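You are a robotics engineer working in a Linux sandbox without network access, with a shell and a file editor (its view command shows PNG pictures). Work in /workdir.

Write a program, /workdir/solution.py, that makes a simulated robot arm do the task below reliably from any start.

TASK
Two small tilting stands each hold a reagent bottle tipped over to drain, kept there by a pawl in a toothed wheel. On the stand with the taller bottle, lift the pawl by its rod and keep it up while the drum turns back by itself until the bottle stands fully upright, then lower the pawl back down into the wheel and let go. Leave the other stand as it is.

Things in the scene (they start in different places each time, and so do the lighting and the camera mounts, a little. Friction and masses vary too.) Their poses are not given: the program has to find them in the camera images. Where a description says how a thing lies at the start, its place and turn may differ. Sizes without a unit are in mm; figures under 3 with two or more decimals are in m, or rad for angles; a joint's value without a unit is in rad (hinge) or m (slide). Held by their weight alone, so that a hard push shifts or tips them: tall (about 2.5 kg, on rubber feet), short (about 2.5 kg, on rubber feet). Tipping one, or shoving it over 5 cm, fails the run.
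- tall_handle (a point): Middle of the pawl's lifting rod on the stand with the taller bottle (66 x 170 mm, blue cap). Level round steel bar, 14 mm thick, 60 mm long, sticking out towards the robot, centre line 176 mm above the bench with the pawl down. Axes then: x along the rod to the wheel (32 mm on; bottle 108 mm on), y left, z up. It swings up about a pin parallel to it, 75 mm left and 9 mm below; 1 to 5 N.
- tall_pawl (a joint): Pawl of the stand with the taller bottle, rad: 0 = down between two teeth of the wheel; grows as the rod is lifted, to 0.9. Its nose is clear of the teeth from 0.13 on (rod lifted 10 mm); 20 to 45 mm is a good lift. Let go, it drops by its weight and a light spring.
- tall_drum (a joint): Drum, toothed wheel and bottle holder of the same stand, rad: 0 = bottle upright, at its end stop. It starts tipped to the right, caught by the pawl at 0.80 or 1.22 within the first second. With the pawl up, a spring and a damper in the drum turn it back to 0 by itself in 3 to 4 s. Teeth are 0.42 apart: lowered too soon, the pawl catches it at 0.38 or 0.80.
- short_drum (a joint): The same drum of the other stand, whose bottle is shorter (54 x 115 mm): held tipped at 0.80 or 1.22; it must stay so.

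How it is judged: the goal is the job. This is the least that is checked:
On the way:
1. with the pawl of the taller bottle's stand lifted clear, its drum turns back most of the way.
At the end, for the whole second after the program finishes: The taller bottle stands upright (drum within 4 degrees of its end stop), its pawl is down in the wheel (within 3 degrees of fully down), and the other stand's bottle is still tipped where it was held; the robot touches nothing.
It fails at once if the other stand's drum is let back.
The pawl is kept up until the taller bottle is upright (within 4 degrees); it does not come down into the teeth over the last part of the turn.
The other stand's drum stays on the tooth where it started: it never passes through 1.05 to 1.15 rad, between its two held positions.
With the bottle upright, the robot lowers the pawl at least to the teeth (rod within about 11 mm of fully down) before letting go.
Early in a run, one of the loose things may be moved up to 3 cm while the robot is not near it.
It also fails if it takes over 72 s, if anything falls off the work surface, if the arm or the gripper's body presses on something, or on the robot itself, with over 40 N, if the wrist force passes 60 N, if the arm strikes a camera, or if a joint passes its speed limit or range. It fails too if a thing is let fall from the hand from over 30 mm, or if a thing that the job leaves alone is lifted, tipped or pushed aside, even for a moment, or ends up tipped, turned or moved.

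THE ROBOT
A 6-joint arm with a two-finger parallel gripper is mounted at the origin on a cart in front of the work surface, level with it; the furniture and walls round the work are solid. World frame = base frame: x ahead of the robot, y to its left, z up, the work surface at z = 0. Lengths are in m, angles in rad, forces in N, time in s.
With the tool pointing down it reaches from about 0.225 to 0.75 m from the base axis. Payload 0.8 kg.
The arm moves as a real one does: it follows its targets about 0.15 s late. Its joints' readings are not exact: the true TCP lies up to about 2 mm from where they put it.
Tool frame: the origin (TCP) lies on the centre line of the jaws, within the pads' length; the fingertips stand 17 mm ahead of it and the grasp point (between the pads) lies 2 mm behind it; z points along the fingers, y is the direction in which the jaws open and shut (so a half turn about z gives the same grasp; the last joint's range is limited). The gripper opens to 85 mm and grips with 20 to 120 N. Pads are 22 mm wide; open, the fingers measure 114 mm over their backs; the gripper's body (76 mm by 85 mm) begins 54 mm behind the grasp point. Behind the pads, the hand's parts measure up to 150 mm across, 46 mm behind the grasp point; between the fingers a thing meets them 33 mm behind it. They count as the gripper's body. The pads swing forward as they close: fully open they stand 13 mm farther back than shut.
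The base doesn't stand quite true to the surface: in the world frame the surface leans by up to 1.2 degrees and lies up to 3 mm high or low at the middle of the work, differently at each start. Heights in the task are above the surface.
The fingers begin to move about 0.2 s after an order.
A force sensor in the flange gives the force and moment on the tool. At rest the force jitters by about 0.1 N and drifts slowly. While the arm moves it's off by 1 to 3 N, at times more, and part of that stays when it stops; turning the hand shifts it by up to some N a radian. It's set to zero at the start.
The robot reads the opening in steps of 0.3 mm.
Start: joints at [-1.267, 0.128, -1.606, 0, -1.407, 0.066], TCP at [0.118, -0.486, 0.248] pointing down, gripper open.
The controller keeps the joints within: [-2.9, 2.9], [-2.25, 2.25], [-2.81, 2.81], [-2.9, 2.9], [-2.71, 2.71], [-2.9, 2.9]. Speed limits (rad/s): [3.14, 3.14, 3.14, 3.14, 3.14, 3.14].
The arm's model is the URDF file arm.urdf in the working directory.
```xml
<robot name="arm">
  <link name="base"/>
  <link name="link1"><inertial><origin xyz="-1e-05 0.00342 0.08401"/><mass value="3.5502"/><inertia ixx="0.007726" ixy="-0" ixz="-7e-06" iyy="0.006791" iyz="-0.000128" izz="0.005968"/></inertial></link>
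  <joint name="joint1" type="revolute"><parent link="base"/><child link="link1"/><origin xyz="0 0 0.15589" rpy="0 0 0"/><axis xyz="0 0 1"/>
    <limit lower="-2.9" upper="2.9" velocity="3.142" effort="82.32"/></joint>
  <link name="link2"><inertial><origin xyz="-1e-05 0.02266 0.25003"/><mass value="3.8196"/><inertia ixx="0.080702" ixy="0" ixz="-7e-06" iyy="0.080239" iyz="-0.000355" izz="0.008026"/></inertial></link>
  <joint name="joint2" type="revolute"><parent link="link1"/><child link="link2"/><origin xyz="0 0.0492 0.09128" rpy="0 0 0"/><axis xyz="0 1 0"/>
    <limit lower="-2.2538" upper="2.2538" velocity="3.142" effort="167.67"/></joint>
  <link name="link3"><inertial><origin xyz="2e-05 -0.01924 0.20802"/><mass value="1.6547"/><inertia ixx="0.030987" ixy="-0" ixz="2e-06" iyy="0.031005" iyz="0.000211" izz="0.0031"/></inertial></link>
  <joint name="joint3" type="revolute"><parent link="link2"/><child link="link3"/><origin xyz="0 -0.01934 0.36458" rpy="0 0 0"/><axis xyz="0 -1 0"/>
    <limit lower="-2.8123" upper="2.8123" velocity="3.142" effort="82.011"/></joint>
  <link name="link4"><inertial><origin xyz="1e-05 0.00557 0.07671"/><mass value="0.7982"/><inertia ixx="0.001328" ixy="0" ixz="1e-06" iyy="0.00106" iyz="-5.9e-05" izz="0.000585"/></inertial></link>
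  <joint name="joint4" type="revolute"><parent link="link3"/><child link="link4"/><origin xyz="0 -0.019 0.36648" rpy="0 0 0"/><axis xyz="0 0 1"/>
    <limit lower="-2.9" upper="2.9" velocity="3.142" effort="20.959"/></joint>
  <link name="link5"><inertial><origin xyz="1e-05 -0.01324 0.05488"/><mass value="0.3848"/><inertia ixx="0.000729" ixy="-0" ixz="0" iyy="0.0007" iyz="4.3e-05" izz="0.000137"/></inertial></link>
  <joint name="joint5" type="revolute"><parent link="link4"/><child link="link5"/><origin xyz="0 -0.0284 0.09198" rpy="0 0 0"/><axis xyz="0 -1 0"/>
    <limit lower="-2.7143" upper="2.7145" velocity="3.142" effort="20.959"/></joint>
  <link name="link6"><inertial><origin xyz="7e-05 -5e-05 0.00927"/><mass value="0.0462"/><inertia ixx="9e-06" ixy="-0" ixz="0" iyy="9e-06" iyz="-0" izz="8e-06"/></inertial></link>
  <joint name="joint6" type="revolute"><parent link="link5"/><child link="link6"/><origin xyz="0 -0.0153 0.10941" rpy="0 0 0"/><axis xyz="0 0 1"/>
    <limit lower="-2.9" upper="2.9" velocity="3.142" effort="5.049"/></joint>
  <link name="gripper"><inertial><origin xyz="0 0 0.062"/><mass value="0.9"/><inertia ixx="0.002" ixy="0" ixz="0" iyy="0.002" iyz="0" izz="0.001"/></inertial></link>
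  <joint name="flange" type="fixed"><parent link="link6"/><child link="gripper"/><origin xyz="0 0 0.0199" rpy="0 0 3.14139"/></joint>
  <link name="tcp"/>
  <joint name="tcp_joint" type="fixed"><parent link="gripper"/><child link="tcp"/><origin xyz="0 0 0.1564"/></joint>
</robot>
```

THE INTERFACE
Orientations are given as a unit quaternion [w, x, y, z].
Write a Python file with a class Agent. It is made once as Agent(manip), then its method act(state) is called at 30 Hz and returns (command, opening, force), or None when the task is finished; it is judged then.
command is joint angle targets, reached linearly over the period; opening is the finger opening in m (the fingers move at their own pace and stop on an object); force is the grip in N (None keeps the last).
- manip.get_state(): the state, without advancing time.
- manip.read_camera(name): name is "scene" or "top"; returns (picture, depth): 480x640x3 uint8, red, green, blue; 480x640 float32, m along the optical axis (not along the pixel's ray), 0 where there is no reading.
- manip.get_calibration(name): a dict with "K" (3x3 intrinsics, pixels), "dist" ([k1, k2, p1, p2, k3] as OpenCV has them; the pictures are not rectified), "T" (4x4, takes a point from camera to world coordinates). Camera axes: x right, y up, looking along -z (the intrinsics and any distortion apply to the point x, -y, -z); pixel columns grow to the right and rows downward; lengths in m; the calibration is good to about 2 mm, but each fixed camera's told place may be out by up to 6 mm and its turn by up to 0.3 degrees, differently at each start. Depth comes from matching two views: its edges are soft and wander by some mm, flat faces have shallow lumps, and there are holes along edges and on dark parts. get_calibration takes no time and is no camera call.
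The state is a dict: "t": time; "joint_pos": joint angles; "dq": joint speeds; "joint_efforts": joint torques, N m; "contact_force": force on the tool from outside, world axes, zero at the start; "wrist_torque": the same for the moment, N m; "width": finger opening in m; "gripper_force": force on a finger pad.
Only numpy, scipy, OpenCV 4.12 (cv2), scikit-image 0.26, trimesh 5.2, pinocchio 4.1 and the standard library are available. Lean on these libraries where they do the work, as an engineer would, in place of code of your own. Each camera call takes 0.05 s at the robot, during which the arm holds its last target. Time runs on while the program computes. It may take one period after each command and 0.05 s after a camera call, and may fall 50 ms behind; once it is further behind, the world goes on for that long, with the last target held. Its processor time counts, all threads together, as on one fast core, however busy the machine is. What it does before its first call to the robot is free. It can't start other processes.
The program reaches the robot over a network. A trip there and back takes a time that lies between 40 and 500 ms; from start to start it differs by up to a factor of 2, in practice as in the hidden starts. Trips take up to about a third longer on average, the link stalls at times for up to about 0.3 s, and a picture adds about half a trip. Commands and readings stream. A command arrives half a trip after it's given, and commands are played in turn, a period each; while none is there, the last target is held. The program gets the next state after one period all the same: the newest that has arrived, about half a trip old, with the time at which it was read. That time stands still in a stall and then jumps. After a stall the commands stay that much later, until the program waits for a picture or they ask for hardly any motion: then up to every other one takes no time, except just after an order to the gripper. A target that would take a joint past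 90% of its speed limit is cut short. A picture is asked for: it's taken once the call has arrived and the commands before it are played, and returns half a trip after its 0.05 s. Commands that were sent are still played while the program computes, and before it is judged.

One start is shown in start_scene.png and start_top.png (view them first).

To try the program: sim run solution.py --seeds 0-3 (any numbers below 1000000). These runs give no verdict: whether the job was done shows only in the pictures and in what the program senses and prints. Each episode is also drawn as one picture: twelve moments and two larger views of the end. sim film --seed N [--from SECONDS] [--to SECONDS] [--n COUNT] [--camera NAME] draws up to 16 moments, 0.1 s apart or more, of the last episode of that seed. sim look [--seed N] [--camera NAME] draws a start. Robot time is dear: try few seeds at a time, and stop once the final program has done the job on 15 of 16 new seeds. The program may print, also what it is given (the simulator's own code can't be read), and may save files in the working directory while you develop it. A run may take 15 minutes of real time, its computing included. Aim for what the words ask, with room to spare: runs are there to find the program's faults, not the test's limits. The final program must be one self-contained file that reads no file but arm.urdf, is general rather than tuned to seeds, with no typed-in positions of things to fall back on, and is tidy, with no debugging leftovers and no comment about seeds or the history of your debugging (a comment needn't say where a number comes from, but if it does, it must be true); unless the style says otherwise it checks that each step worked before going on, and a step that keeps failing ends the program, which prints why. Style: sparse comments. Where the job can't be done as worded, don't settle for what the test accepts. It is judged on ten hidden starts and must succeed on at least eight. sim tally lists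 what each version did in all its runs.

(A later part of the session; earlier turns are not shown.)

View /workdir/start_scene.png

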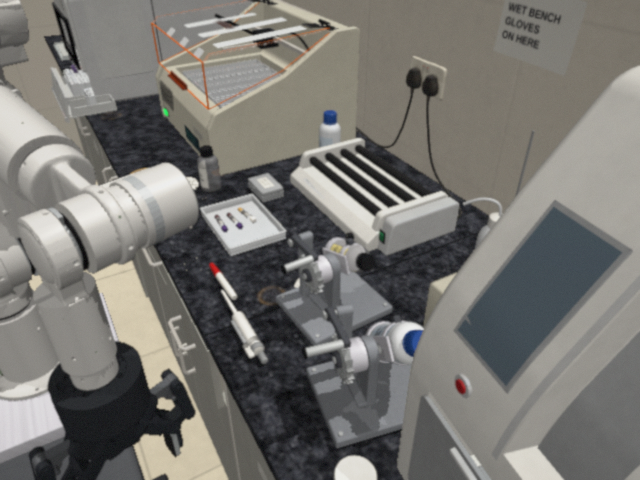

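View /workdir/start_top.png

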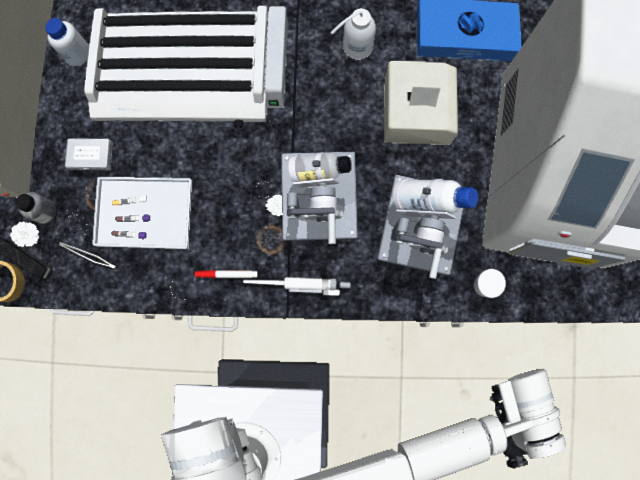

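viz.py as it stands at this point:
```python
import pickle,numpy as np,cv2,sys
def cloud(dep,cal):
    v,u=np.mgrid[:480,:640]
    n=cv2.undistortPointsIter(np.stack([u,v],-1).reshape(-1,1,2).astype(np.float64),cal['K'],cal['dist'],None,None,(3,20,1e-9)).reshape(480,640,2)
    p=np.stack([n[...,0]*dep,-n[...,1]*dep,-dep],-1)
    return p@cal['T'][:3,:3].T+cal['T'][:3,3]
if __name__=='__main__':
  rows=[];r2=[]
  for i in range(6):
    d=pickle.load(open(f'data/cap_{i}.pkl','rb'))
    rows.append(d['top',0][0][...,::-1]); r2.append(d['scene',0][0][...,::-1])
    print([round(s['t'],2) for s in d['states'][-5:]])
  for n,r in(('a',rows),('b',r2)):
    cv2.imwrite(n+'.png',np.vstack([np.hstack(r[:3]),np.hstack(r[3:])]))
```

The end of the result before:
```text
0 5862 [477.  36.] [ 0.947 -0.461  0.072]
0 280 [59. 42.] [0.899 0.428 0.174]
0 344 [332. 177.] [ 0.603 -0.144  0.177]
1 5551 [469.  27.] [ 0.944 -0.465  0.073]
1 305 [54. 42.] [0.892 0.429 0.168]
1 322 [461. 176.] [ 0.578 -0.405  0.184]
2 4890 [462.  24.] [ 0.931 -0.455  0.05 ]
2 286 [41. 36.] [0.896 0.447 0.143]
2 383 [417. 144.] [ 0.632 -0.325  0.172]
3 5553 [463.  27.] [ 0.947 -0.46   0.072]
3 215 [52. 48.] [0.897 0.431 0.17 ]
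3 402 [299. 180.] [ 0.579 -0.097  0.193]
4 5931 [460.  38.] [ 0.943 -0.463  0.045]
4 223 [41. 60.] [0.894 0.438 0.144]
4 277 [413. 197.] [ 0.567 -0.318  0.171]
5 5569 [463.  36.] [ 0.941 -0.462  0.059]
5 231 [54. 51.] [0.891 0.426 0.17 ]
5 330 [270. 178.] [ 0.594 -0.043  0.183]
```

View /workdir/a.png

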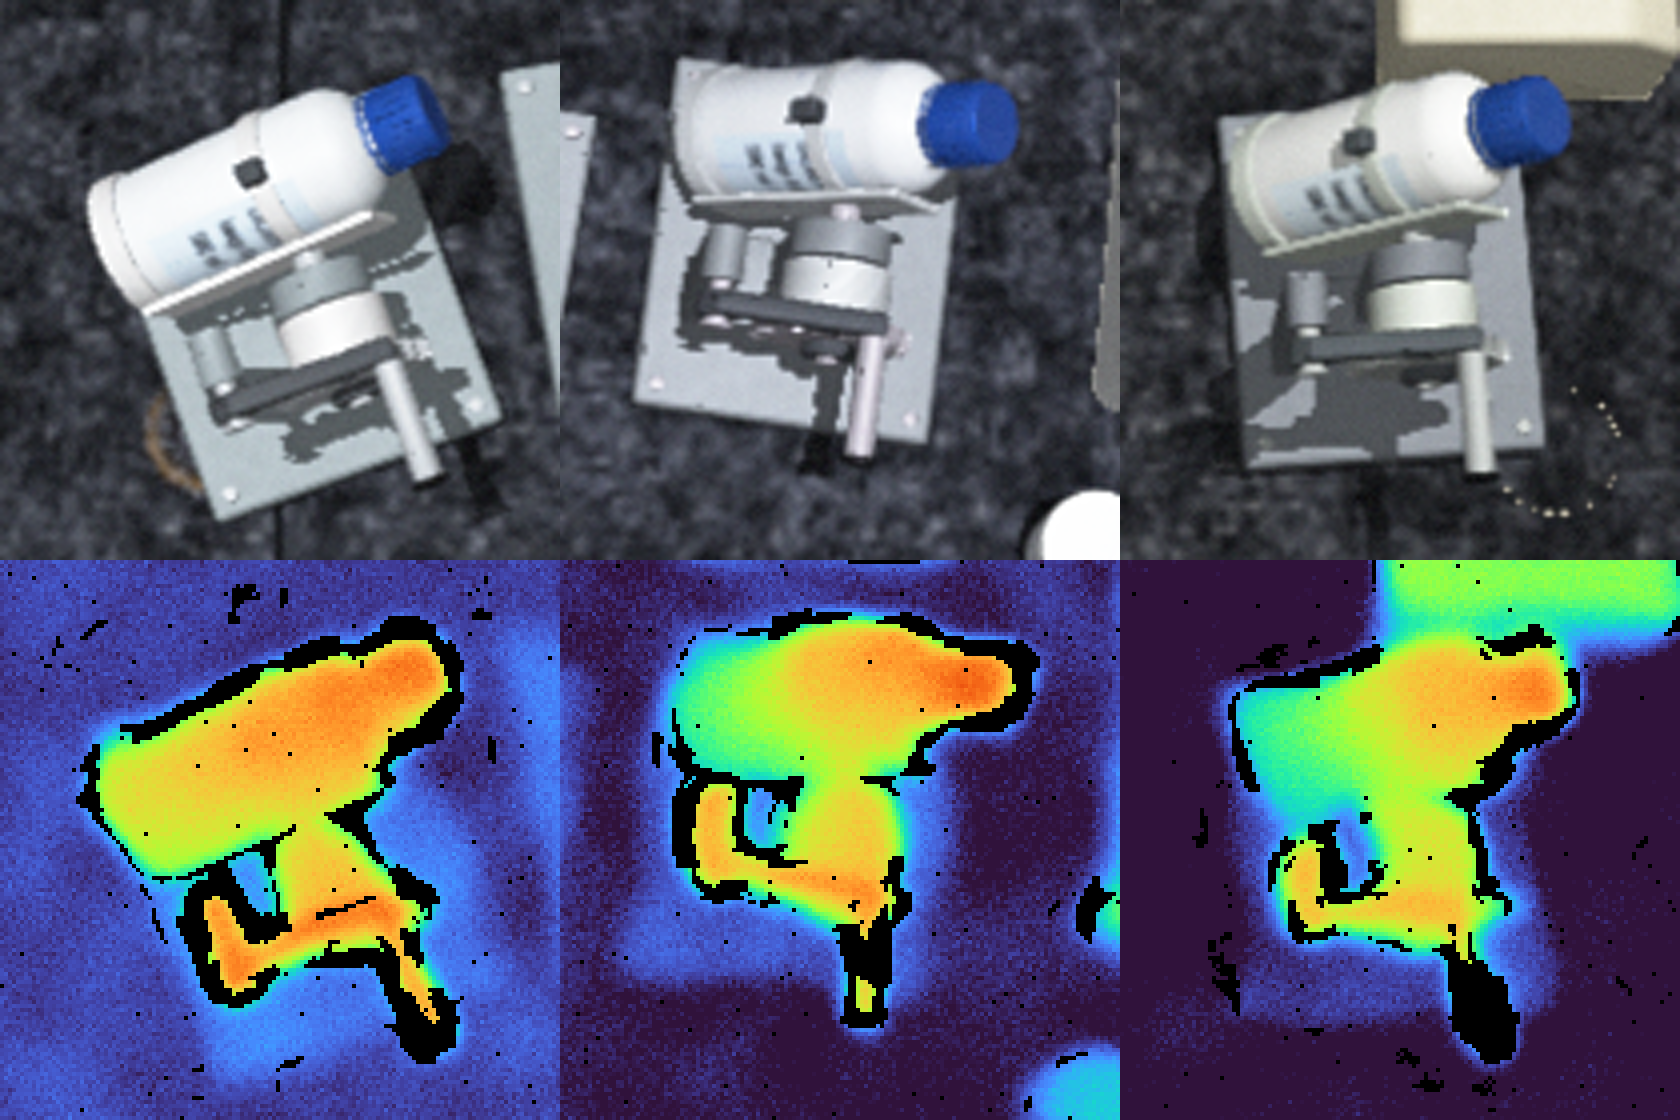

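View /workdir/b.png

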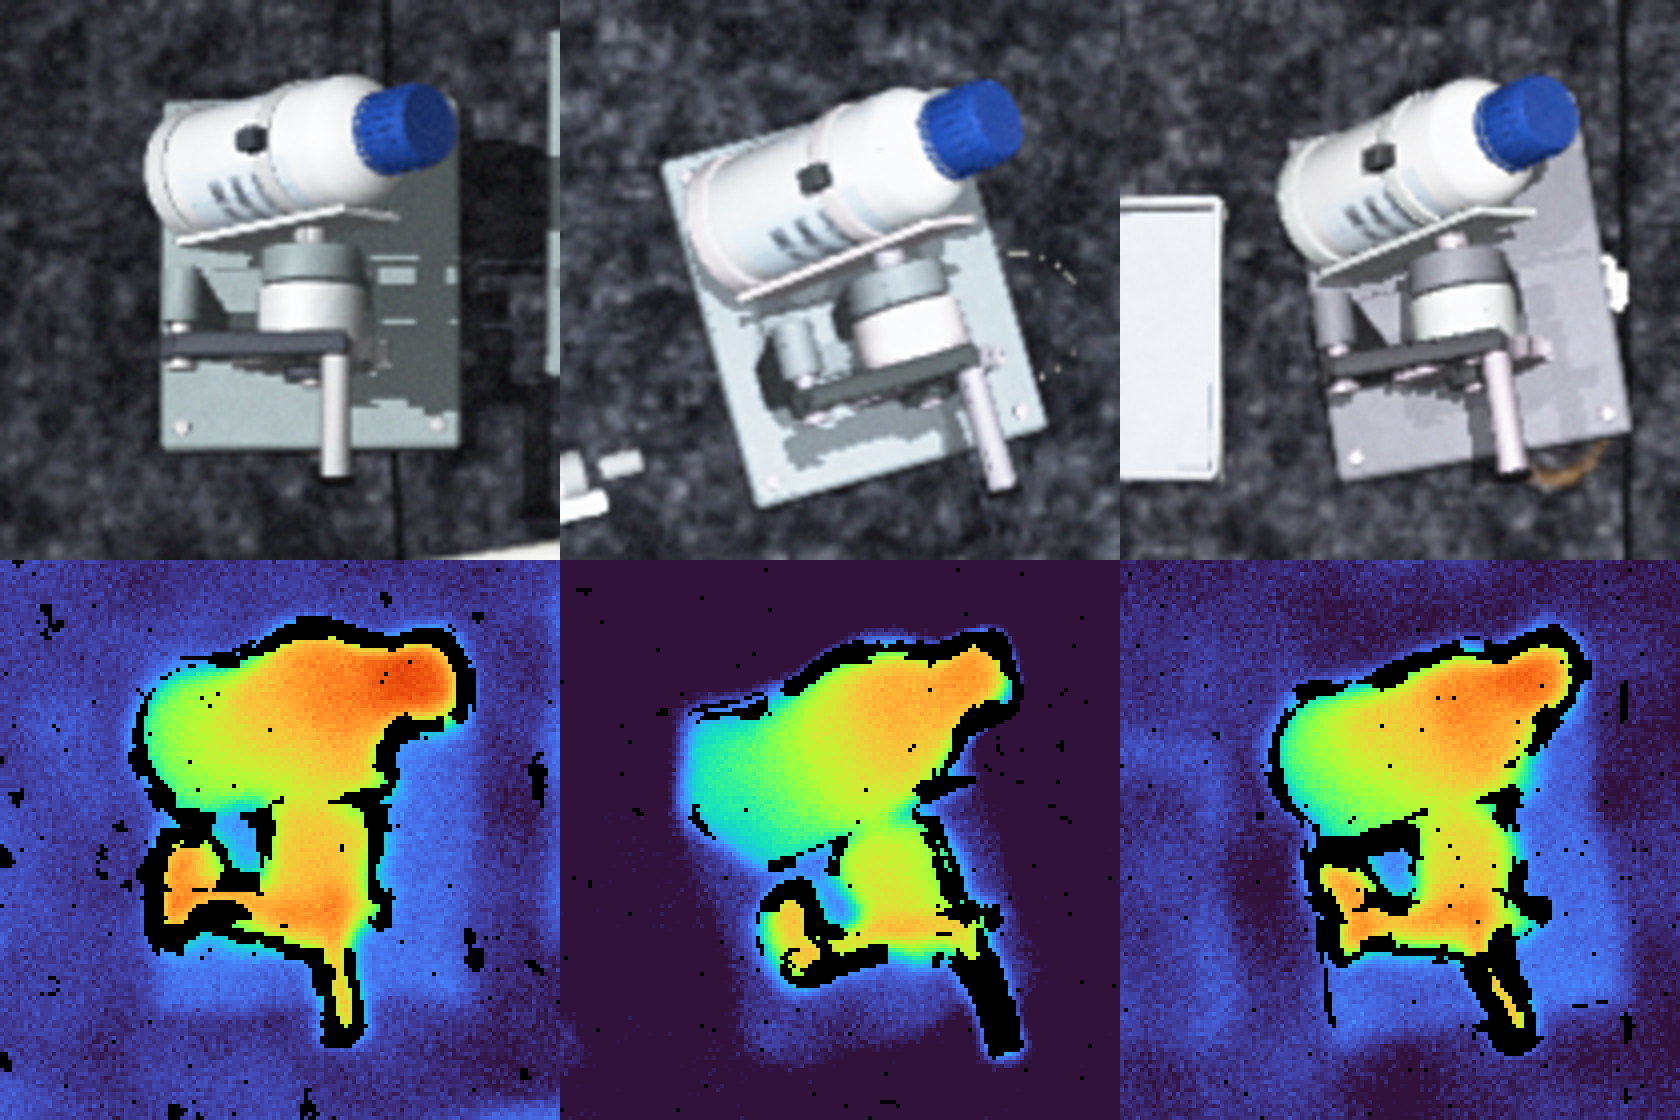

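```bash
cd /workdir; cat > geo.py <<'E'
from viz import *
from scipy.ndimage import map_coordinates
from scipy.optimize import minimize
def proj(P,cal):
    T=cal['T'];p=(P-T[:3,3])@T[:3,:3]
    x=p[...,0]/-p[...,2];y=p[...,1]/p[...,2];r=1+cal['dist'][0]*(x*x+y*y)
    K=cal['K'];return np.stack([K[0,0]*x*r+K[0,2],K[1,1]*y*r+K[1,2]],-1)
def ray(uv,cal,z):
    n=cv2.undistortPoints(np.array(uv,float).reshape(-1,1,2),cal['K'],cal['dist'])[0,0]
    d=cal['T'][:3,:3]@[n[0],-n[1],-1];o=cal['T'][:3,3];return o+d*(z-o[2])/d[2]
def W(pose,p):
    c,s=np.cos(pose[2]),np.sin(pose[2]);p=np.asarray(p,float)
    return np.stack([pose[0]+c*p[...,0]-s*p[...,1],pose[1]+s*p[...,0]+c*p[...,1],p[...,2]],-1)
caps=[(332,177),(461,176),(417,144),(299,180),(413,197),(270,178)]
rods=[((388,362),(428,480)),((311,336),(300,455)),((351,352),(362,472)),((335,355),(336,476)),((410,366),(443,488)),((375,352),(393,472))]
plate=[((220,520),(502,418)),((76,401),(366,444)),((128,468),(424,444)),((163,448),(460,446)),((198,507),(486,427)),((222,481),(510,428))]
poses=[]
for i in range(6):
    d=pickle.load(open(f'data/cap_{i}.pkl','rb'));cal=d['top']
    f=lambda p,z:ray((caps[i][0]-100+(p[0]+.5)/4-.5,caps[i][1]-30+(p[1]+.5)/4-.5),cal,z)
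    a,b=[f(p,.176) for p in rods[i]];p,q=[f(p,.015) for p in plate[i]]
    yaw=np.arctan2(*(p-q)[1::-1])-np.pi/2
    poses.append([*((a+b)/2)[:2],yaw])
    if __name__=='__main__':print(np.round(poses[-1],3),np.arctan2(*(a-b)[1::-1]),np.linalg.norm(a-b),np.linalg.norm(p-q))
if __name__=='__main__':
  X,Y=np.meshgrid(np.arange(.19,-.06,-.0005),np.arange(.13,-.12,-.0005),indexing='ij')
  out=[]
  for z in(.178,.015):
    r=[]
    for i in (0,1,2,3):
        d=pickle.load(open(f'data/cap_{i}.pkl','rb'))
        uv=proj(W(poses[i],np.stack([X,Y,0*X+z],-1)),d['top']).astype(np.float32)
        o=cv2.remap(d['top',0][0][...,::-1].copy(),uv,None,cv2.INTER_CUBIC)
        for k in range(20,500,40):
            o[k,::4]=(0,0,255) if k==380 else (0,200,0); o[::4,k]=(0,0,255) if k==260 else (0,200,0)
        r.append(o)
    out.append(np.hstack(r))
  cv2.imwrite('a.png',np.vstack(out))
  r=[]
  for i in range(6):
    d=pickle.load(open(f'data/cap_{i}.pkl','rb'))
    u,v=proj(W(poses[i],[.04,0,.14]),d['scene']).astype(int)
    r.append(cv2.resize(d['scene',0][0][v-70:v+70,u-70:u+70,::-1],None,fx=4,fy=4,interpolation=cv2.INTER_CUBIC))
    P=cloud(d['top',0][1],d['top']);m=(d['top',0][1]>0)&(abs(P[...,2])<.035)&(P[...,0]>.33)&(P[...,0]<.8)&(abs(P[...,1]+.15)<.4)
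    for cam in('top','scene'):
      P=cloud(d[cam,0][1],d[cam]);m=(d[cam,0][1]>0)&(abs(P[...,2])<.035)&(P[...,0]>.35)&(P[...,0]<.8)&(abs(P[...,1]+.15)<.4)&(d[cam,0][0].max(-1)<90)
      Q=P[m];A=np.c_[Q[:,:2]-[.52,-.18],np.ones(len(Q))];k=np.ones(len(Q),bool)
      for _ in range(5):
        c=np.linalg.lstsq(A[k],Q[k,2],rcond=None)[0];e=A@c-Q[:,2];k=abs(e)<2.5*e[k].std()
      print(i,cam,c.round(4),e[k].std().round(4))
  cv2.imwrite('b.png',np.vstack([np.hstack(r[:3]),np.hstack(r[3:])]))
E
python3 geo.py
```

View /workdir/a.png

View /workdir/b.png

```text
[ 0.46  -0.147  0.351] 0.3256935493140476 0.058736065464741145 0.1574155497240668
[ 0.447 -0.355 -0.163] -0.1265928600506532 0.05741555187832132 0.15663327407802563
[ 0.492 -0.298  0.063] 0.05907844286134228 0.056945355422373486 0.1568030343565093
[ 0.442 -0.061 -0.023] -0.013374222587534339 0.05806055377290597 0.1590857260075165
[ 0.419 -0.324  0.233] 0.2200452687506725 0.05910419623278006 0.1574848552200568
[ 0.454 -0.033  0.163] 0.13985488011788033 0.058468431770284685 0.1568903028257628
0 top [-0.0071  0.009   0.0156] 0.0046
0 scene [-0.0054  0.0123  0.0094] 0.0027
1 top [ 0.017  -0.0024  0.0038] 0.0047
1 scene [ 0.0208  0.0025 -0.002 ] 0.0028
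2 top [-0.0154  0.0016 -0.0042] 0.0044
2 scene [-0.0082 -0.0005 -0.0009] 0.0026
3 top [0.003  0.0191 0.011 ] 0.0046
3 scene [ 0.0037  0.0151 -0.0011] 0.0025
4 top [-0.0152 -0.0012 -0.0105] 0.0047
4 scene [-0.0128 -0.0071  0.0018] 0.0025
5 top [-0.0013  0.0158  0.0043] 0.005
5 scene [-0.0003  0.0139 -0.0112] 0.0028
```

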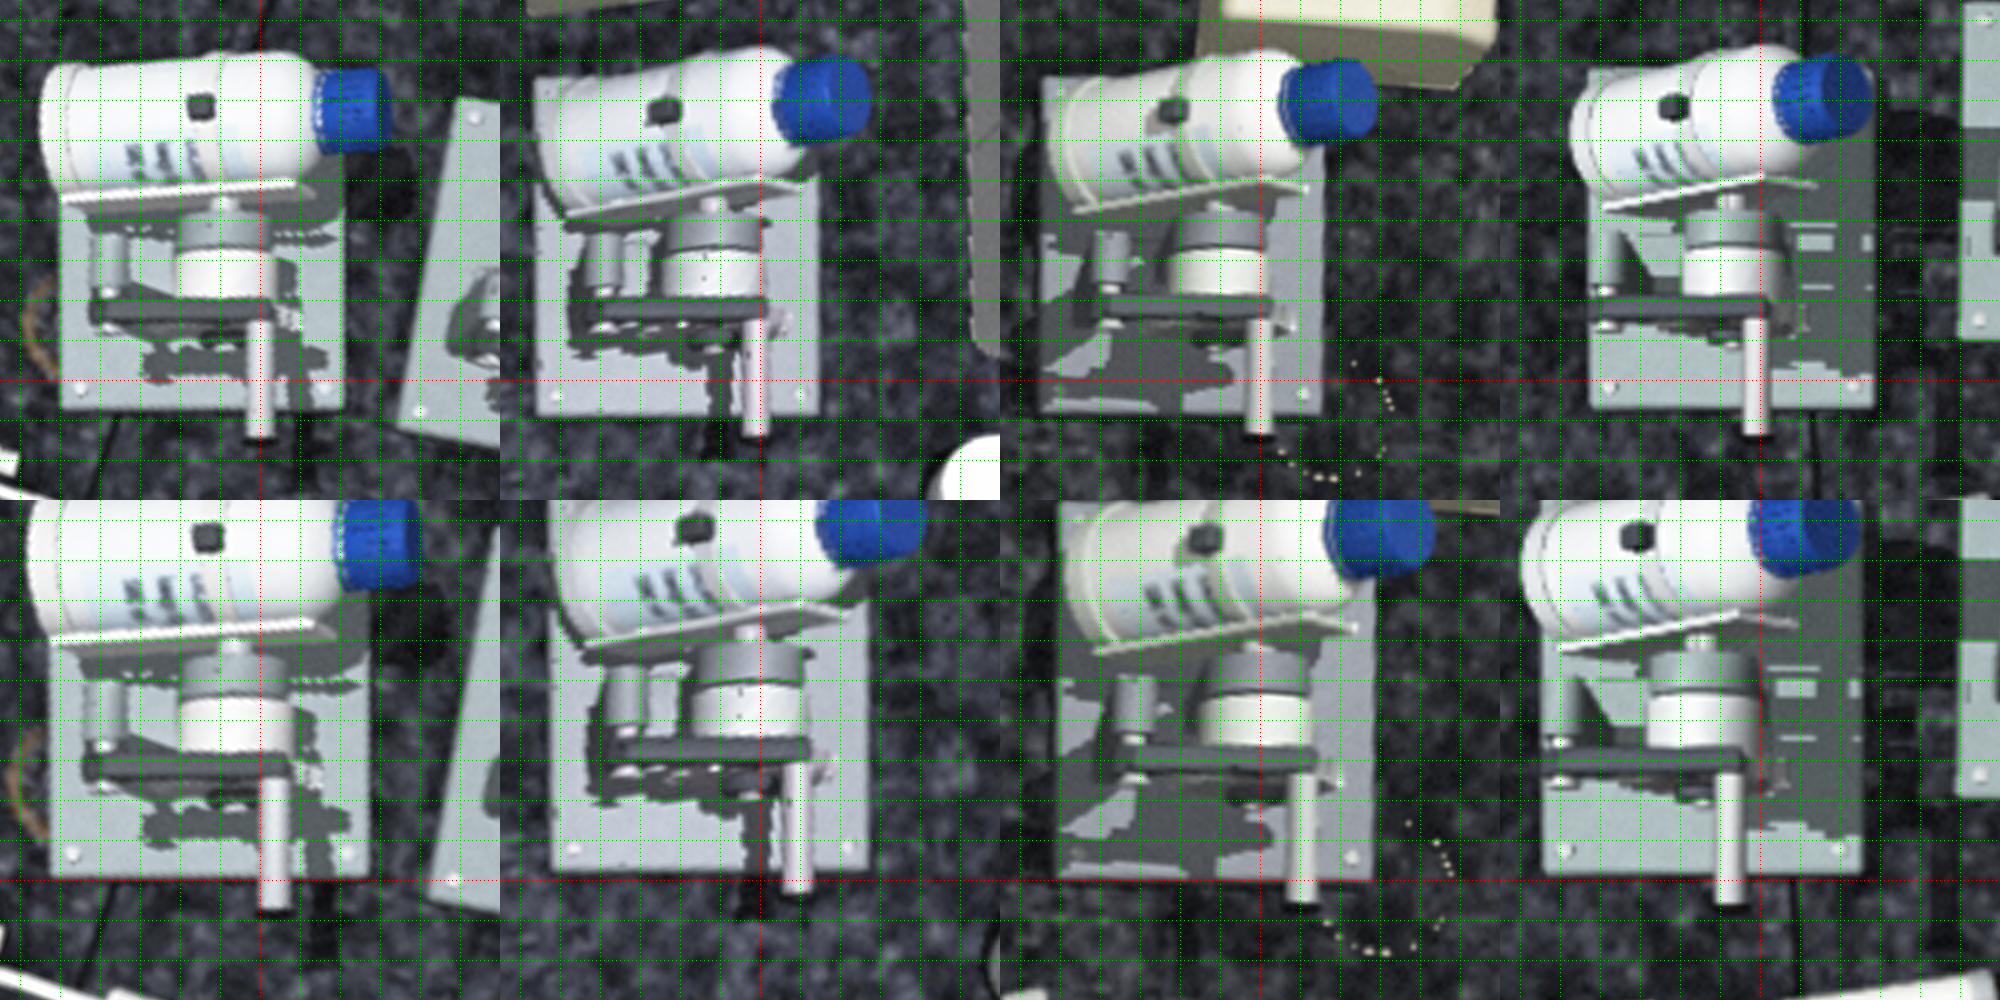

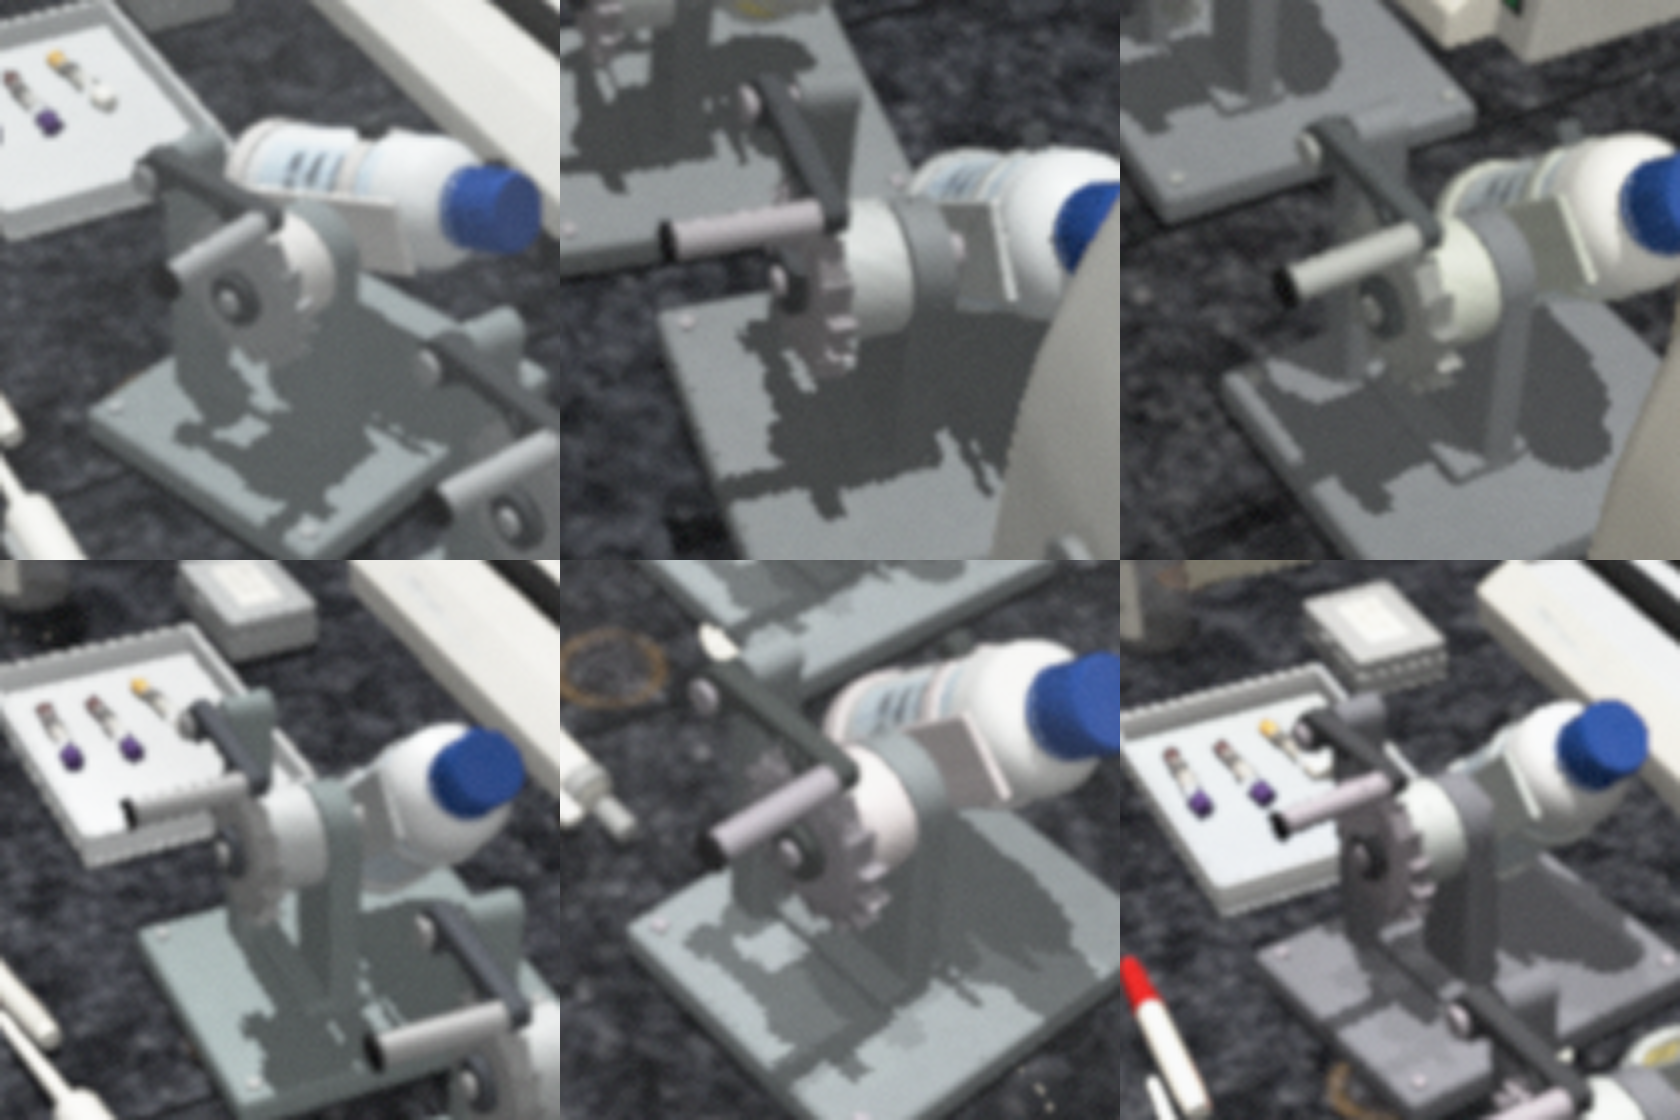

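```bash
cd /workdir; cat > solution.py <<'E'
"""Stand the taller bottle upright: lift its pawl by the rod, wait for the drum, lower the pawl."""
import os
from collections import deque

import cv2
import numpy as np
import pinocchio as pin
from scipy.ndimage import map_coordinates
from scipy.optimize import minimize
from scipy.spatial.transform import Rotation

DT = 1 / 30

# Stand frame: origin at the middle of the lowered rod, x along it to the wheel, y left, z up.
ROD_HEIGHT = 0.176
ROD_THICKNESS = 0.014
PAWL_PIN = np.array([0.0, 0.075, -0.009])
DRUM_AXIS = np.array([0.108, 0.016, -0.052])
CAP_RADIUS = 0.085
# Edges seen from above: two end points and the direction towards the brighter side.
EDGES = [
    ((-0.026, 0.007, 0.0), (0.026, 0.007, 0.0), (0, -1)),
    ((-0.026, -0.007, 0.0), (0.026, -0.007, 0.0), (0, 1)),
    ((-0.028, -0.004, 0.004), (-0.028, 0.004, 0.004), (1, 0)),
    ((0.030, -0.004, 0.004), (0.030, 0.004, 0.004), (-1, 0)),
    ((0.042, 0.0, 0.004), (0.042, 0.036, 0.002), (1, 0)),
    ((0.002, -0.050, -0.161), (0.002, 0.100, -0.161), (1, 0)),
    ((0.006, 0.105, -0.161), (0.090, 0.105, -0.161), (0, -1)),
    ((0.006, -0.055, -0.161), (0.120, -0.055, -0.161), (0, 1)),
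]
MIN_EDGE_SCORE = 0.35

HAND_PITCH = np.radians(30)
GRASP = np.array([-0.002, 0.0, -0.002])
HOVER = np.array([-0.075, 0.0, 0.045])
TRAVEL_HEIGHT = 0.31
APPROACH_OPENING = 0.050
GRIP_FORCE = 20.0
LIFT_ANGLE = 0.38
FOLLOW = 1.0


class StepFailed(Exception):
    pass


def pose(rotation, position):
    return pin.SE3(np.array(rotation, float), np.array(position, float))


def turn(axis, angle):
    return Rotation.from_euler(axis, angle).as_matrix()


def smooth_steps(duration):
    s = np.linspace(0, 1, max(2, round(duration / DT)) + 1)[1:]
    return s * s * (3 - 2 * s)


class Arm:
    def __init__(self):
        beside = os.path.join(os.path.dirname(os.path.abspath(__file__)), "arm.urdf")
        self.model = pin.buildModelFromUrdf(beside if os.path.exists(beside) else "arm.urdf")
        self.data = self.model.createData()
        self.tcp = self.model.getFrameId("tcp")

    def forward(self, q):
        pin.framesForwardKinematics(self.model, self.data, np.asarray(q, float))
        return self.data.oMf[self.tcp].copy()

    def inverse(self, target, seed):
        q = np.array(seed, float)
        for _ in range(50):
            error = pin.log6(self.forward(q).actInv(target)).vector
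            if np.linalg.norm(error) < 1e-6:
                if np.any(np.abs(q) > self.model.upperPositionLimit - 0.05):
                    break
                return q
            jac = pin.computeFrameJacobian(self.model, self.data, q, self.tcp)
            q = q + np.linalg.solve(jac.T @ jac + 1e-6 * np.eye(6), jac.T @ error)
        raise StepFailed(f"the hand cannot reach {np.round(target.translation, 3)}")


class Camera:
    def __init__(self, calibration):
        self.K = np.array(calibration["K"], float)
        self.dist = np.array(calibration["dist"], float)
        mount = np.array(calibration["T"], float)
        self.rotation = mount[:3, :3] @ np.diag([1.0, -1.0, -1.0])
        self.origin = mount[:3, 3]
        pixels = np.mgrid[:480, :640][::-1].reshape(2, -1).T.astype(float)
        plane = cv2.undistortPointsIter(pixels[:, None], self.K, self.dist, None, None,
                                        (cv2.TERM_CRITERIA_COUNT, 15, 0))
        self.rays = cv2.convertPointsToHomogeneous(plane).reshape(480, 640, 3) @ self.rotation.T

    def project(self, points):
        local = (points.reshape(-1, 3) - self.origin) @ self.rotation
        pixels, _ = cv2.projectPoints(local, np.zeros(3), np.zeros(3), self.K, self.dist)
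        return pixels.reshape(points.shape[:-1] + (2,))

    def cloud(self, depth):
        return self.origin + self.rays * np.where(depth > 0, depth, np.nan)[..., None]


class View:
    """One picture from the top camera and what can be measured in it."""

    def __init__(self, camera, picture, depth):
        self.camera, self.picture = camera, picture
        self.points = camera.cloud(depth)

    def bench_plane(self):
        """Coefficients of z = a x + b y + c for the bench within the arm's reach."""
        p = self.points[::4, ::4].reshape(-1, 3)
        p = p[(np.abs(p[:, 2]) < 0.035) & (np.abs(np.hypot(p[:, 0], p[:, 1]) - 0.6) < 0.25)]
        if len(p) < 300:
            raise StepFailed("the bench is not visible")
        design = np.c_[p[:, :2], np.ones(len(p))]
        keep = np.ones(len(p), bool)
        for _ in range(6):
            plane = np.linalg.lstsq(design[keep], p[keep, 2], rcond=None)[0]
            residual = design @ plane - p[:, 2]
            keep = np.abs(residual) < 2.2 * residual[keep].std()
        return plane

    def blue_caps(self, plane):
        """Viewing rays through the middle of every cap-sized blue patch at bottle height."""
        hsv = cv2.cvtColor(self.picture, cv2.COLOR_RGB2HSV)
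        blue = cv2.inRange(hsv, (100, 120, 35), (128, 255, 255))
        blue = cv2.morphologyEx(blue, cv2.MORPH_OPEN, np.ones((3, 3), np.uint8))
        count, labels, stats, _ = cv2.connectedComponentsWithStats(blue)
        rays = []
        for label in range(1, count):
            if not 150 < stats[label, cv2.CC_STAT_AREA] < 900:
                continue
            patch = labels == label
            p = self.points[patch]
            p = p[np.isfinite(p[:, 2])]
            if len(p) and 0.12 < np.median(p[:, 2] - p[:, :2] @ plane[:2] - plane[2]) < 0.28:
                rays.append(self.camera.rays[patch].mean(axis=0))
        return rays

    def fit_stand(self, cap_ray, plane):
        """Best match of the stand's edges next to a cap: (score, stand frame)."""
        normal = np.array([-plane[0], -plane[1], 1.0])
        lean = Rotation.align_vectors([normal / np.linalg.norm(normal)], [[0, 0, 1]])[0].as_matrix()
        origin = self.camera.origin
        cap = origin + cap_ray * (ROD_HEIGHT - origin[2]) / cap_ray[2]
        if np.hypot(*cap[:2]) > 0.9:
            return 0.0, None

        points, sides, weights = [], [], []
        for start, end, side in EDGES:
            line = np.linspace(start, end, 10)
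            points.append(line)
            sides.append(np.tile([*side, 0.0], (10, 1)))
            weights.append(np.full(10, np.sqrt(np.linalg.norm(line[-1] - line[0]))))
        points, sides, weights = map(np.concatenate, (points, sides, weights))
        weights /= weights.sum()
        grey = np.log(cv2.cvtColor(self.picture, cv2.COLOR_RGB2GRAY) + 25.0)

        def score(yaw, offsets, gap, image):
            rotation = lean @ turn("z", yaw)
            pairs = np.stack([points + gap * sides, points - gap * sides]) @ rotation.T + cap
            pixels = self.camera.project(pairs)
            # Over a few centimetres the projection is linear in the stand's position.
            slopes = [(self.camera.project(pairs + 0.01 * axis) - pixels) / 0.01 for axis in np.eye(3)[:2]]
            pixels = pixels + np.tensordot(offsets, slopes, axes=1)
            values = map_coordinates(image, [pixels[..., 1], pixels[..., 0]], order=1, mode="nearest")
            return np.tanh((values[:, 0] - values[:, 1]) / 0.6) @ weights

        blurred = cv2.GaussianBlur(grey, (0, 0), 0.8)
        grid = np.mgrid[-0.126:-0.089:0.003, -0.03:0.091:0.003].reshape(2, -1).T
        best = (-1.0, None)
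        for yaw in np.radians(np.arange(-50, 51, 2.5)):
            offsets = grid @ turn("z", yaw)[:2, :2].T
            scores = score(yaw, offsets, 0.003, blurred)
            if scores.max() > best[0]:
                best = (scores.max(), np.r_[offsets[scores.argmax()], yaw])
        simplex = best[1] + np.vstack([np.zeros(3), np.diag([0.002, 0.002, 0.02])])
        fit = minimize(lambda v: -score(v[2], v[None, :2], 0.0015, grey)[0], best[1], method="Nelder-Mead",
                       options=dict(initial_simplex=simplex, xatol=2e-4, fatol=1e-3))
        return -fit.fun, pose(lean @ turn("z", fit.x[2]), cap + [fit.x[0], fit.x[1], 0])

    def find_stand(self, plane):
        fits = [self.fit_stand(ray, plane) for ray in self.blue_caps(plane)]
        score, stand = max(fits, key=lambda fit: fit[0], default=(0.0, None))
        print("score", score)
        return stand if score > MIN_EDGE_SCORE else None

    def drum_angle(self, stand, plane):
        """Tilt of the bottle from where its cap is seen, or None if the cap is hidden."""
        angles = np.linspace(-0.3, 1.5, 721)
        arc = DRUM_AXIS + CAP_RADIUS * np.c_[np.zeros_like(angles), -np.sin(angles), np.cos(angles)]
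        arc = arc @ stand.rotation.T + stand.translation - self.camera.origin
        for ray in self.blue_caps(plane):
            miss = np.linalg.norm(np.cross(arc, ray / np.linalg.norm(ray)), axis=1)
            if miss.min() < 0.012:
                return angles[miss.argmin()]
        return None


class Agent:
    def __init__(self, manip):
        self.arm = Arm()
        self.manip = manip
        self.camera = Camera(manip.get_calibration("top"))
        self.state = self.q = self.plane = self.stand = self.hand = None
        self.opening = 0.085
        self.forces = deque(maxlen=8)
        self.steps = self.run()

    def act(self, state):
        self.state = state
        self.forces.append(np.array(state["contact_force"]))
        if self.q is None:
            self.q = np.array(state["joint_pos"], float)
        try:
            next(self.steps)
        except StopIteration:
            return None
        except StepFailed as reason:
            print(f"Stopped: {reason}.")
            return None
        return self.q, self.opening, GRIP_FORCE

    def force(self, samples=8):
        return np.mean(list(self.forces)[-samples:], axis=0)

    def wait(self, duration):
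        for _ in range(round(duration / DT)):
            yield

    def settle(self):
        for _ in range(round(3 / DT)):
            yield
            if np.abs(self.state["joint_pos"] - self.q).max() < 0.004 and np.abs(self.state["dq"]).max() < 0.005:
                yield from self.wait(0.3)
                return
        raise StepFailed("the arm does not come to rest at its target")

    def follow(self, path, duration, limit):
        start = self.force()
        for s in smooth_steps(duration):
            if np.linalg.norm(self.force(3) - start) > limit:
                raise StepFailed("the hand met an obstacle")
            self.q = self.arm.inverse(path(s), self.q)
            yield

    def move(self, target, duration, limit=12.0):
        start = self.arm.forward(self.q)
        twist = pin.log3(start.rotation.T @ target.rotation)
        shift = target.translation - start.translation
        yield from self.follow(lambda s: pose(start.rotation @ pin.exp3(s * twist), start.translation + s * shift),
                               duration, limit)

    def look(self):
        return View(self.camera, *self.manip.read_camera("top"))

    def locate(self):
        for _ in range(3):
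            view = self.look()
            if self.plane is None:
                self.plane = view.bench_plane()
            stand = view.find_stand(self.plane)
            yield
            if stand is not None:
                self.stand = stand
                print(self.state['t'], stand.translation, pin.rpy.matrixToRpy(stand.rotation), view.drum_angle(stand, self.plane))
                return
        raise StepFailed("the stand with the blue-capped bottle was not found")

    def hand_at(self, position):
        return self.stand * pose(self.hand, position)

    def run(self):
        yield from self.wait(0.5)
        yield from self.locate()
        here = self.arm.forward(self.q)
        self.hand = turn("y", np.pi - HAND_PITCH)
        self.opening = APPROACH_OPENING
        above = self.hand_at(HOVER)
        above.translation[2] = TRAVEL_HEIGHT
        yield from self.move(above, 3.0, 20)
        yield from self.move(self.hand_at(HOVER), 1.0)
        yield from self.settle()
        yield from self.locate()
        yield from self.move(self.hand_at(GRASP - 0.04 * self.hand[:, 2]), 1.0)
        yield from self.move(self.hand_at(GRASP), 2.0, 8)
        yield from self.settle()
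        self.mark('probe')
        zero = self.force()
        side = self.stand.rotation[:, 1]
        offset = 0
        while self.opening > ROD_THICKNESS - 0.001:
            self.opening -= 0.004 * DT
            yield
            push = (self.force(2) - zero) @ side
            if abs(push) > 0.8:
                offset = -np.sign(push) * (self.state["width"] - ROD_THICKNESS) / 2
                break
        self.mark('touch %.4f' % offset)
        self.opening = self.state['width'] + 0.001
        self.stand.translation += offset * side
        yield from self.move(self.hand_at(GRASP), 0.7, 30)
        yield from self.settle()
        self.mark('close')
        while self.opening > 0.008:
            self.opening -= 0.015 * DT
            yield
        self.opening = 0
        yield from self.wait(1.5)
        self.mark('lift')
        def path(a):
            return self.stand * pose(turn("x", -a * FOLLOW) @ self.hand, PAWL_PIN + turn("x", -a) @ (-PAWL_PIN) + turn("x", -a*FOLLOW) @ GRASP)
        yield from self.follow(lambda s: path(s * LIFT_ANGLE), 3, 20)
        self.mark('up')
        for _ in range(6):
            yield from self.wait(0.4)
            print(self.state['t'], self.look().drum_angle(self.stand, self.plane))
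        yield
        self.mark('lower')
        yield from self.follow(lambda s: path((1 - s) * LIFT_ANGLE), 3, 20)
        yield from self.settle()
        self.mark('open')
        self.opening = APPROACH_OPENING
        yield from self.wait(1.2)
        self.mark('away')
        yield from self.move(self.hand_at(GRASP - 0.04 * self.hand[:, 2]), 1.0)
        yield from self.move(self.hand_at(HOVER), 1.0)
        yield from self.settle()
        yield from self.locate()
E
cat > logtail.py <<'E'

import pickle as _p, time as _t
_Base=Agent
class _M:
    def __init__(s,m,L): s.m=m;s.L=L
    def get_calibration(s,n): return s.m.get_calibration(n)
    def get_state(s): return s.m.get_state()
    def read_camera(s,n):
        r=s.m.read_camera(n); s.L['pics'].append((len(s.L['rows']),n,r)); return r
class Agent(_Base):
    def __init__(s,m):
        s.L=dict(rows=[],pics=[],marks=[],top=m.get_calibration('top'),scene=m.get_calibration('scene'))
        super().__init__(_M(m,s.L))
    def mark(s,x): s.L['marks'].append((s.state['t'],x))
    def act(s,st):
        r=super().act(st)
        s.L['rows'].append((st,s.q.copy(),s.opening,None if s.stand is None else s.stand.homogeneous.copy()))
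        if r is None:
            s.manip.read_camera('scene')
            f='/workdir/logs/%03d.pkl'%len(os.listdir('/workdir/logs'))
            _p.dump(s.L,open(f,'wb'));print(f,[(round(t,1),x) for t,x in s.L['marks']])
        return r
E
mkdir -p logs
cat > off.py <<'E'
from solution import *
import pickle,time
for i in range(6):
    d=pickle.load(open(f'data/cap_{i}.pkl','rb'));c=Camera(d['top'])
    for k in range(2):
        t=time.process_time();v=View(c,*d['top',k]);pl=v.bench_plane();s=v.find_stand(pl)
        print(i,pl.round(4),s.translation.round(4),pin.rpy.matrixToRpy(s.rotation).round(3),v.drum_angle(s,pl),time.process_time()-t)
a=Arm();q0=np.array([-1.267, 0.128, -1.606, 0, -1.407, 0.066]);print(a.forward(q0))
for flip in (0,np.pi):
 for x,y,yaw in[(.40,-.02,-.45),(.40,-.02,.45),(.52,-.38,.45),(.40,-.38,.45),(.4,-.38,-.45),(.52,0,.4)]:
  S=pose(turn('z',yaw),[x,y,.176]);H=turn('y',np.pi-HAND_PITCH)@turn('z',flip)
  q=q0;out=[]
  ab=S*pose(H,HOVER);ab.translation[2]=.31
  try:
   for T in(ab,S*pose(H,HOVER),S*pose(H,GRASP),S*pose(turn('x',-.38)@H,[0,.008,.027])):
    A=a.forward(q)
    for s in np.linspace(0,1,40): q=a.inverse(pin.SE3.Interpolate(A,T,s),q)
    out.append(q.round(2))
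  except StepFailed as e: out.append(e)
  print(flip,x,y,yaw,*out)
E
python3 off.py; python3 -c "import matplotlib"
```

```text
score 0.35952060926384916
0 [-0.0033  0.0128  0.0195] [ 0.4891 -0.1368  0.176 ] [ 0.013 -0.001  0.347] 0.8525 0.588201379
score 0.36175416076862466
0 [-0.0038  0.0122  0.0198] [ 0.4893 -0.1367  0.176 ] [ 0.013 -0.001  0.349] 0.8574999999999999 0.6423966750000001
score 0.29023880053874107
Traceback (most recent call last):
  File "/workdir/off.py", line 7, in <module>
    print(i,pl.round(4),s.translation.round(4),pin.rpy.matrixToRpy(s.rotation).round(3),v.drum_angle(s,pl),time.process_time()-t)
                        ^^^^^^^^^^^^^
AttributeError: 'NoneType' object has no attribute 'translation'
Traceback (most recent call last):
  File "<string>", line 1, in <module>
    import matplotlib
ModuleNotFoundError: No module named 'matplotlib'
```

```bash
cd /workdir; sed -i 's/DRUM_AXIS = np.array(\[0.108/DRUM_AXIS = np.array([0.138/; s/-0.126:-0.089:0.003/-0.153:-0.119:0.003/' solution.py; python3 off.py
```

```text
score 0.6980015463200372
0 [-0.0033  0.0128  0.0195] [ 0.4566 -0.1479  0.176 ] [ 0.013 -0.001  0.341] 0.825 0.3105879790000001
score 0.6973879484842875
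0 [-0.0038  0.0122  0.0198] [ 0.4567 -0.1478  0.176 ] [ 0.013 -0.     0.342] 0.8300000000000001 0.37132978900000024
score 0.6133064743606973
1 [ 0.0172  0.0024 -0.0045] [ 0.444  -0.3534  0.176 ] [ 0.005 -0.017 -0.165] 0.565 0.318327279
score 0.6094636337133692
1 [ 0.0153  0.0039 -0.0037] [ 0.444  -0.3534  0.176 ] [ 0.006 -0.014 -0.168] 0.5575000000000001 0.3181001320000001
score 0.6040524712349997
2 [-0.0165  0.0041  0.0054] [ 0.4902 -0.2985  0.176 ] [0.005 0.016 0.043] 0.5700000000000001 0.310682554
score 0.6049954778675601
2 [-0.0171  0.0039  0.0055] [ 0.4902 -0.2985  0.176 ] [0.005 0.017 0.044] 0.5725 0.3121274089999999
score 0.6714083363545184
3 [0.0028 0.0181 0.0128] [ 0.4399 -0.0591  0.176 ] [ 0.018 -0.002 -0.029] 0.6174999999999999 0.3097248300000004
score 0.6706349496095991
3 [0.0012 0.0174 0.0133] [ 0.4401 -0.059   0.176 ] [ 0.017 -0.001 -0.028] 0.6200000000000001 0.3448624589999998
score 0.662723866227874
4 [-0.0134 -0.001  -0.0036] [ 0.4172 -0.3234  0.176 ] [0.002 0.013 0.225] 0.5475000000000001 0.3109135459999992
score 0.6590165538058248
4 [-0.014  -0.001  -0.0033] [ 0.4172 -0.3233  0.176 ] [0.002 0.014 0.223] 0.5449999999999999 0.3108516589999999
score 0.5839478422194905
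5 [-0.0008  0.0183  0.0083] [ 0.4517 -0.0335  0.176 ] [ 0.018 -0.002  0.154] 0.6200000000000001 0.3146449709999999
score 0.5862209011963405
5 [-0.0011  0.0172  0.0081] [ 0.4517 -0.0335  0.176 ] [ 0.017 -0.002  0.154] 0.6225 0.31353099199999956
  R =
    0.235758    -0.971812  0.000177289
   -0.971812    -0.235758 -0.000565515
 0.000591371 -3.89669e-05           -1
  p =   0.11796 -0.486046  0.248567

0 0.4 -0.02 -0.45 the hand cannot reach [ 0.178 -0.041  0.259]
0 0.4 -0.02 0.45 [-0.39 -0.67 -2.15  0.39 -1.31  2.27] [-0.39 -0.65 -2.33  0.42 -1.13  2.18] [-0.19 -0.42 -2.31  0.41 -0.87  2.29] the hand cannot reach [ 0.397 -0.013  0.202]
0 0.52 -0.38 0.45 [-0.92  0.33 -1.28  0.52 -1.45  1.73] [-0.93  0.37 -1.42  0.54 -1.29  1.63] [-0.8   0.45 -1.42  0.55 -1.16  1.69] [-0.74  0.19 -1.72  0.52 -0.76  1.56]
0 0.4 -0.38 0.45 [-1.11  0.16 -1.47  0.52 -1.51  1.55] [-1.11  0.21 -1.61  0.54 -1.35  1.45] [-0.97  0.26 -1.66  0.56 -1.2   1.52] [-0.94 -0.01 -1.93  0.61 -0.86  1.33]
0 0.4 -0.38 -0.45 [-0.86 -0.3  -1.93  0.23 -1.04  2.66] [-0.86 -0.25 -2.09  0.27 -0.84  2.6 ] [-0.79 -0.01 -1.98  0.27 -0.69  2.64] the hand cannot reach [ 0.4   -0.378  0.185]
0 0.52 0 0.4 [-0.17 -0.36 -1.97  0.31 -1.1   2.5 ] [-0.17 -0.31 -2.13  0.35 -0.9   2.41] [-0.07 -0.08 -2.04  0.34 -0.73  2.47] the hand cannot reach [0.518 0.004 0.194]
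3.141592653589793 0.4 -0.02 -0.45 [ 0.48 -0.73 -2.25 -0.43 -1.31  0.98] [ 0.48 -0.72 -2.45 -0.46 -1.13  1.07] [ 0.26 -0.46 -2.41 -0.46 -0.83  0.96] [ 0.46 -0.24 -2.25 -0.7  -1.17  1.1 ]
3.141592653589793 0.4 -0.02 0.45 [-0.39 -0.67 -2.15  0.39 -1.31 -0.87] [-0.39 -0.65 -2.33  0.42 -1.13 -0.96] [-0.19 -0.42 -2.31  0.41 -0.87 -0.85] [ 0.17 -0.65 -2.48 -0.26 -0.72 -0.24]
3.141592653589793 0.52 -0.38 0.45 [-0.92  0.33 -1.28  0.52 -1.45 -1.42] [-0.93  0.37 -1.42  0.54 -1.29 -1.51] [-0.8   0.45 -1.42  0.55 -1.16 -1.45] [-0.74  0.19 -1.72  0.52 -0.76 -1.59]
3.141592653589793 0.4 -0.38 0.45 [-1.11  0.16 -1.47  0.52 -1.51 -1.59] [-1.11  0.21 -1.61  0.54 -1.35 -1.69] [-0.97  0.26 -1.66  0.56 -1.2  -1.63] [-0.94 -0.01 -1.93  0.61 -0.86 -1.81]
3.141592653589793 0.4 -0.38 -0.45 [-0.86 -0.3  -1.93  0.23 -1.04 -0.48] [-0.86 -0.25 -2.09  0.27 -0.84 -0.55] [-0.79 -0.01 -1.98  0.27 -0.69 -0.51] [-0.56 -0.1  -2.11 -0.49 -0.6   0.12]
3.141592653589793 0.52 0 0.4 [-0.17 -0.36 -1.97  0.31 -1.1  -0.65] [-0.17 -0.31 -2.13  0.35 -0.9  -0.73] [-0.07 -0.08 -2.04  0.34 -0.73 -0.67] [ 0.19 -0.21 -2.2  -0.39 -0.58 -0.05]
```

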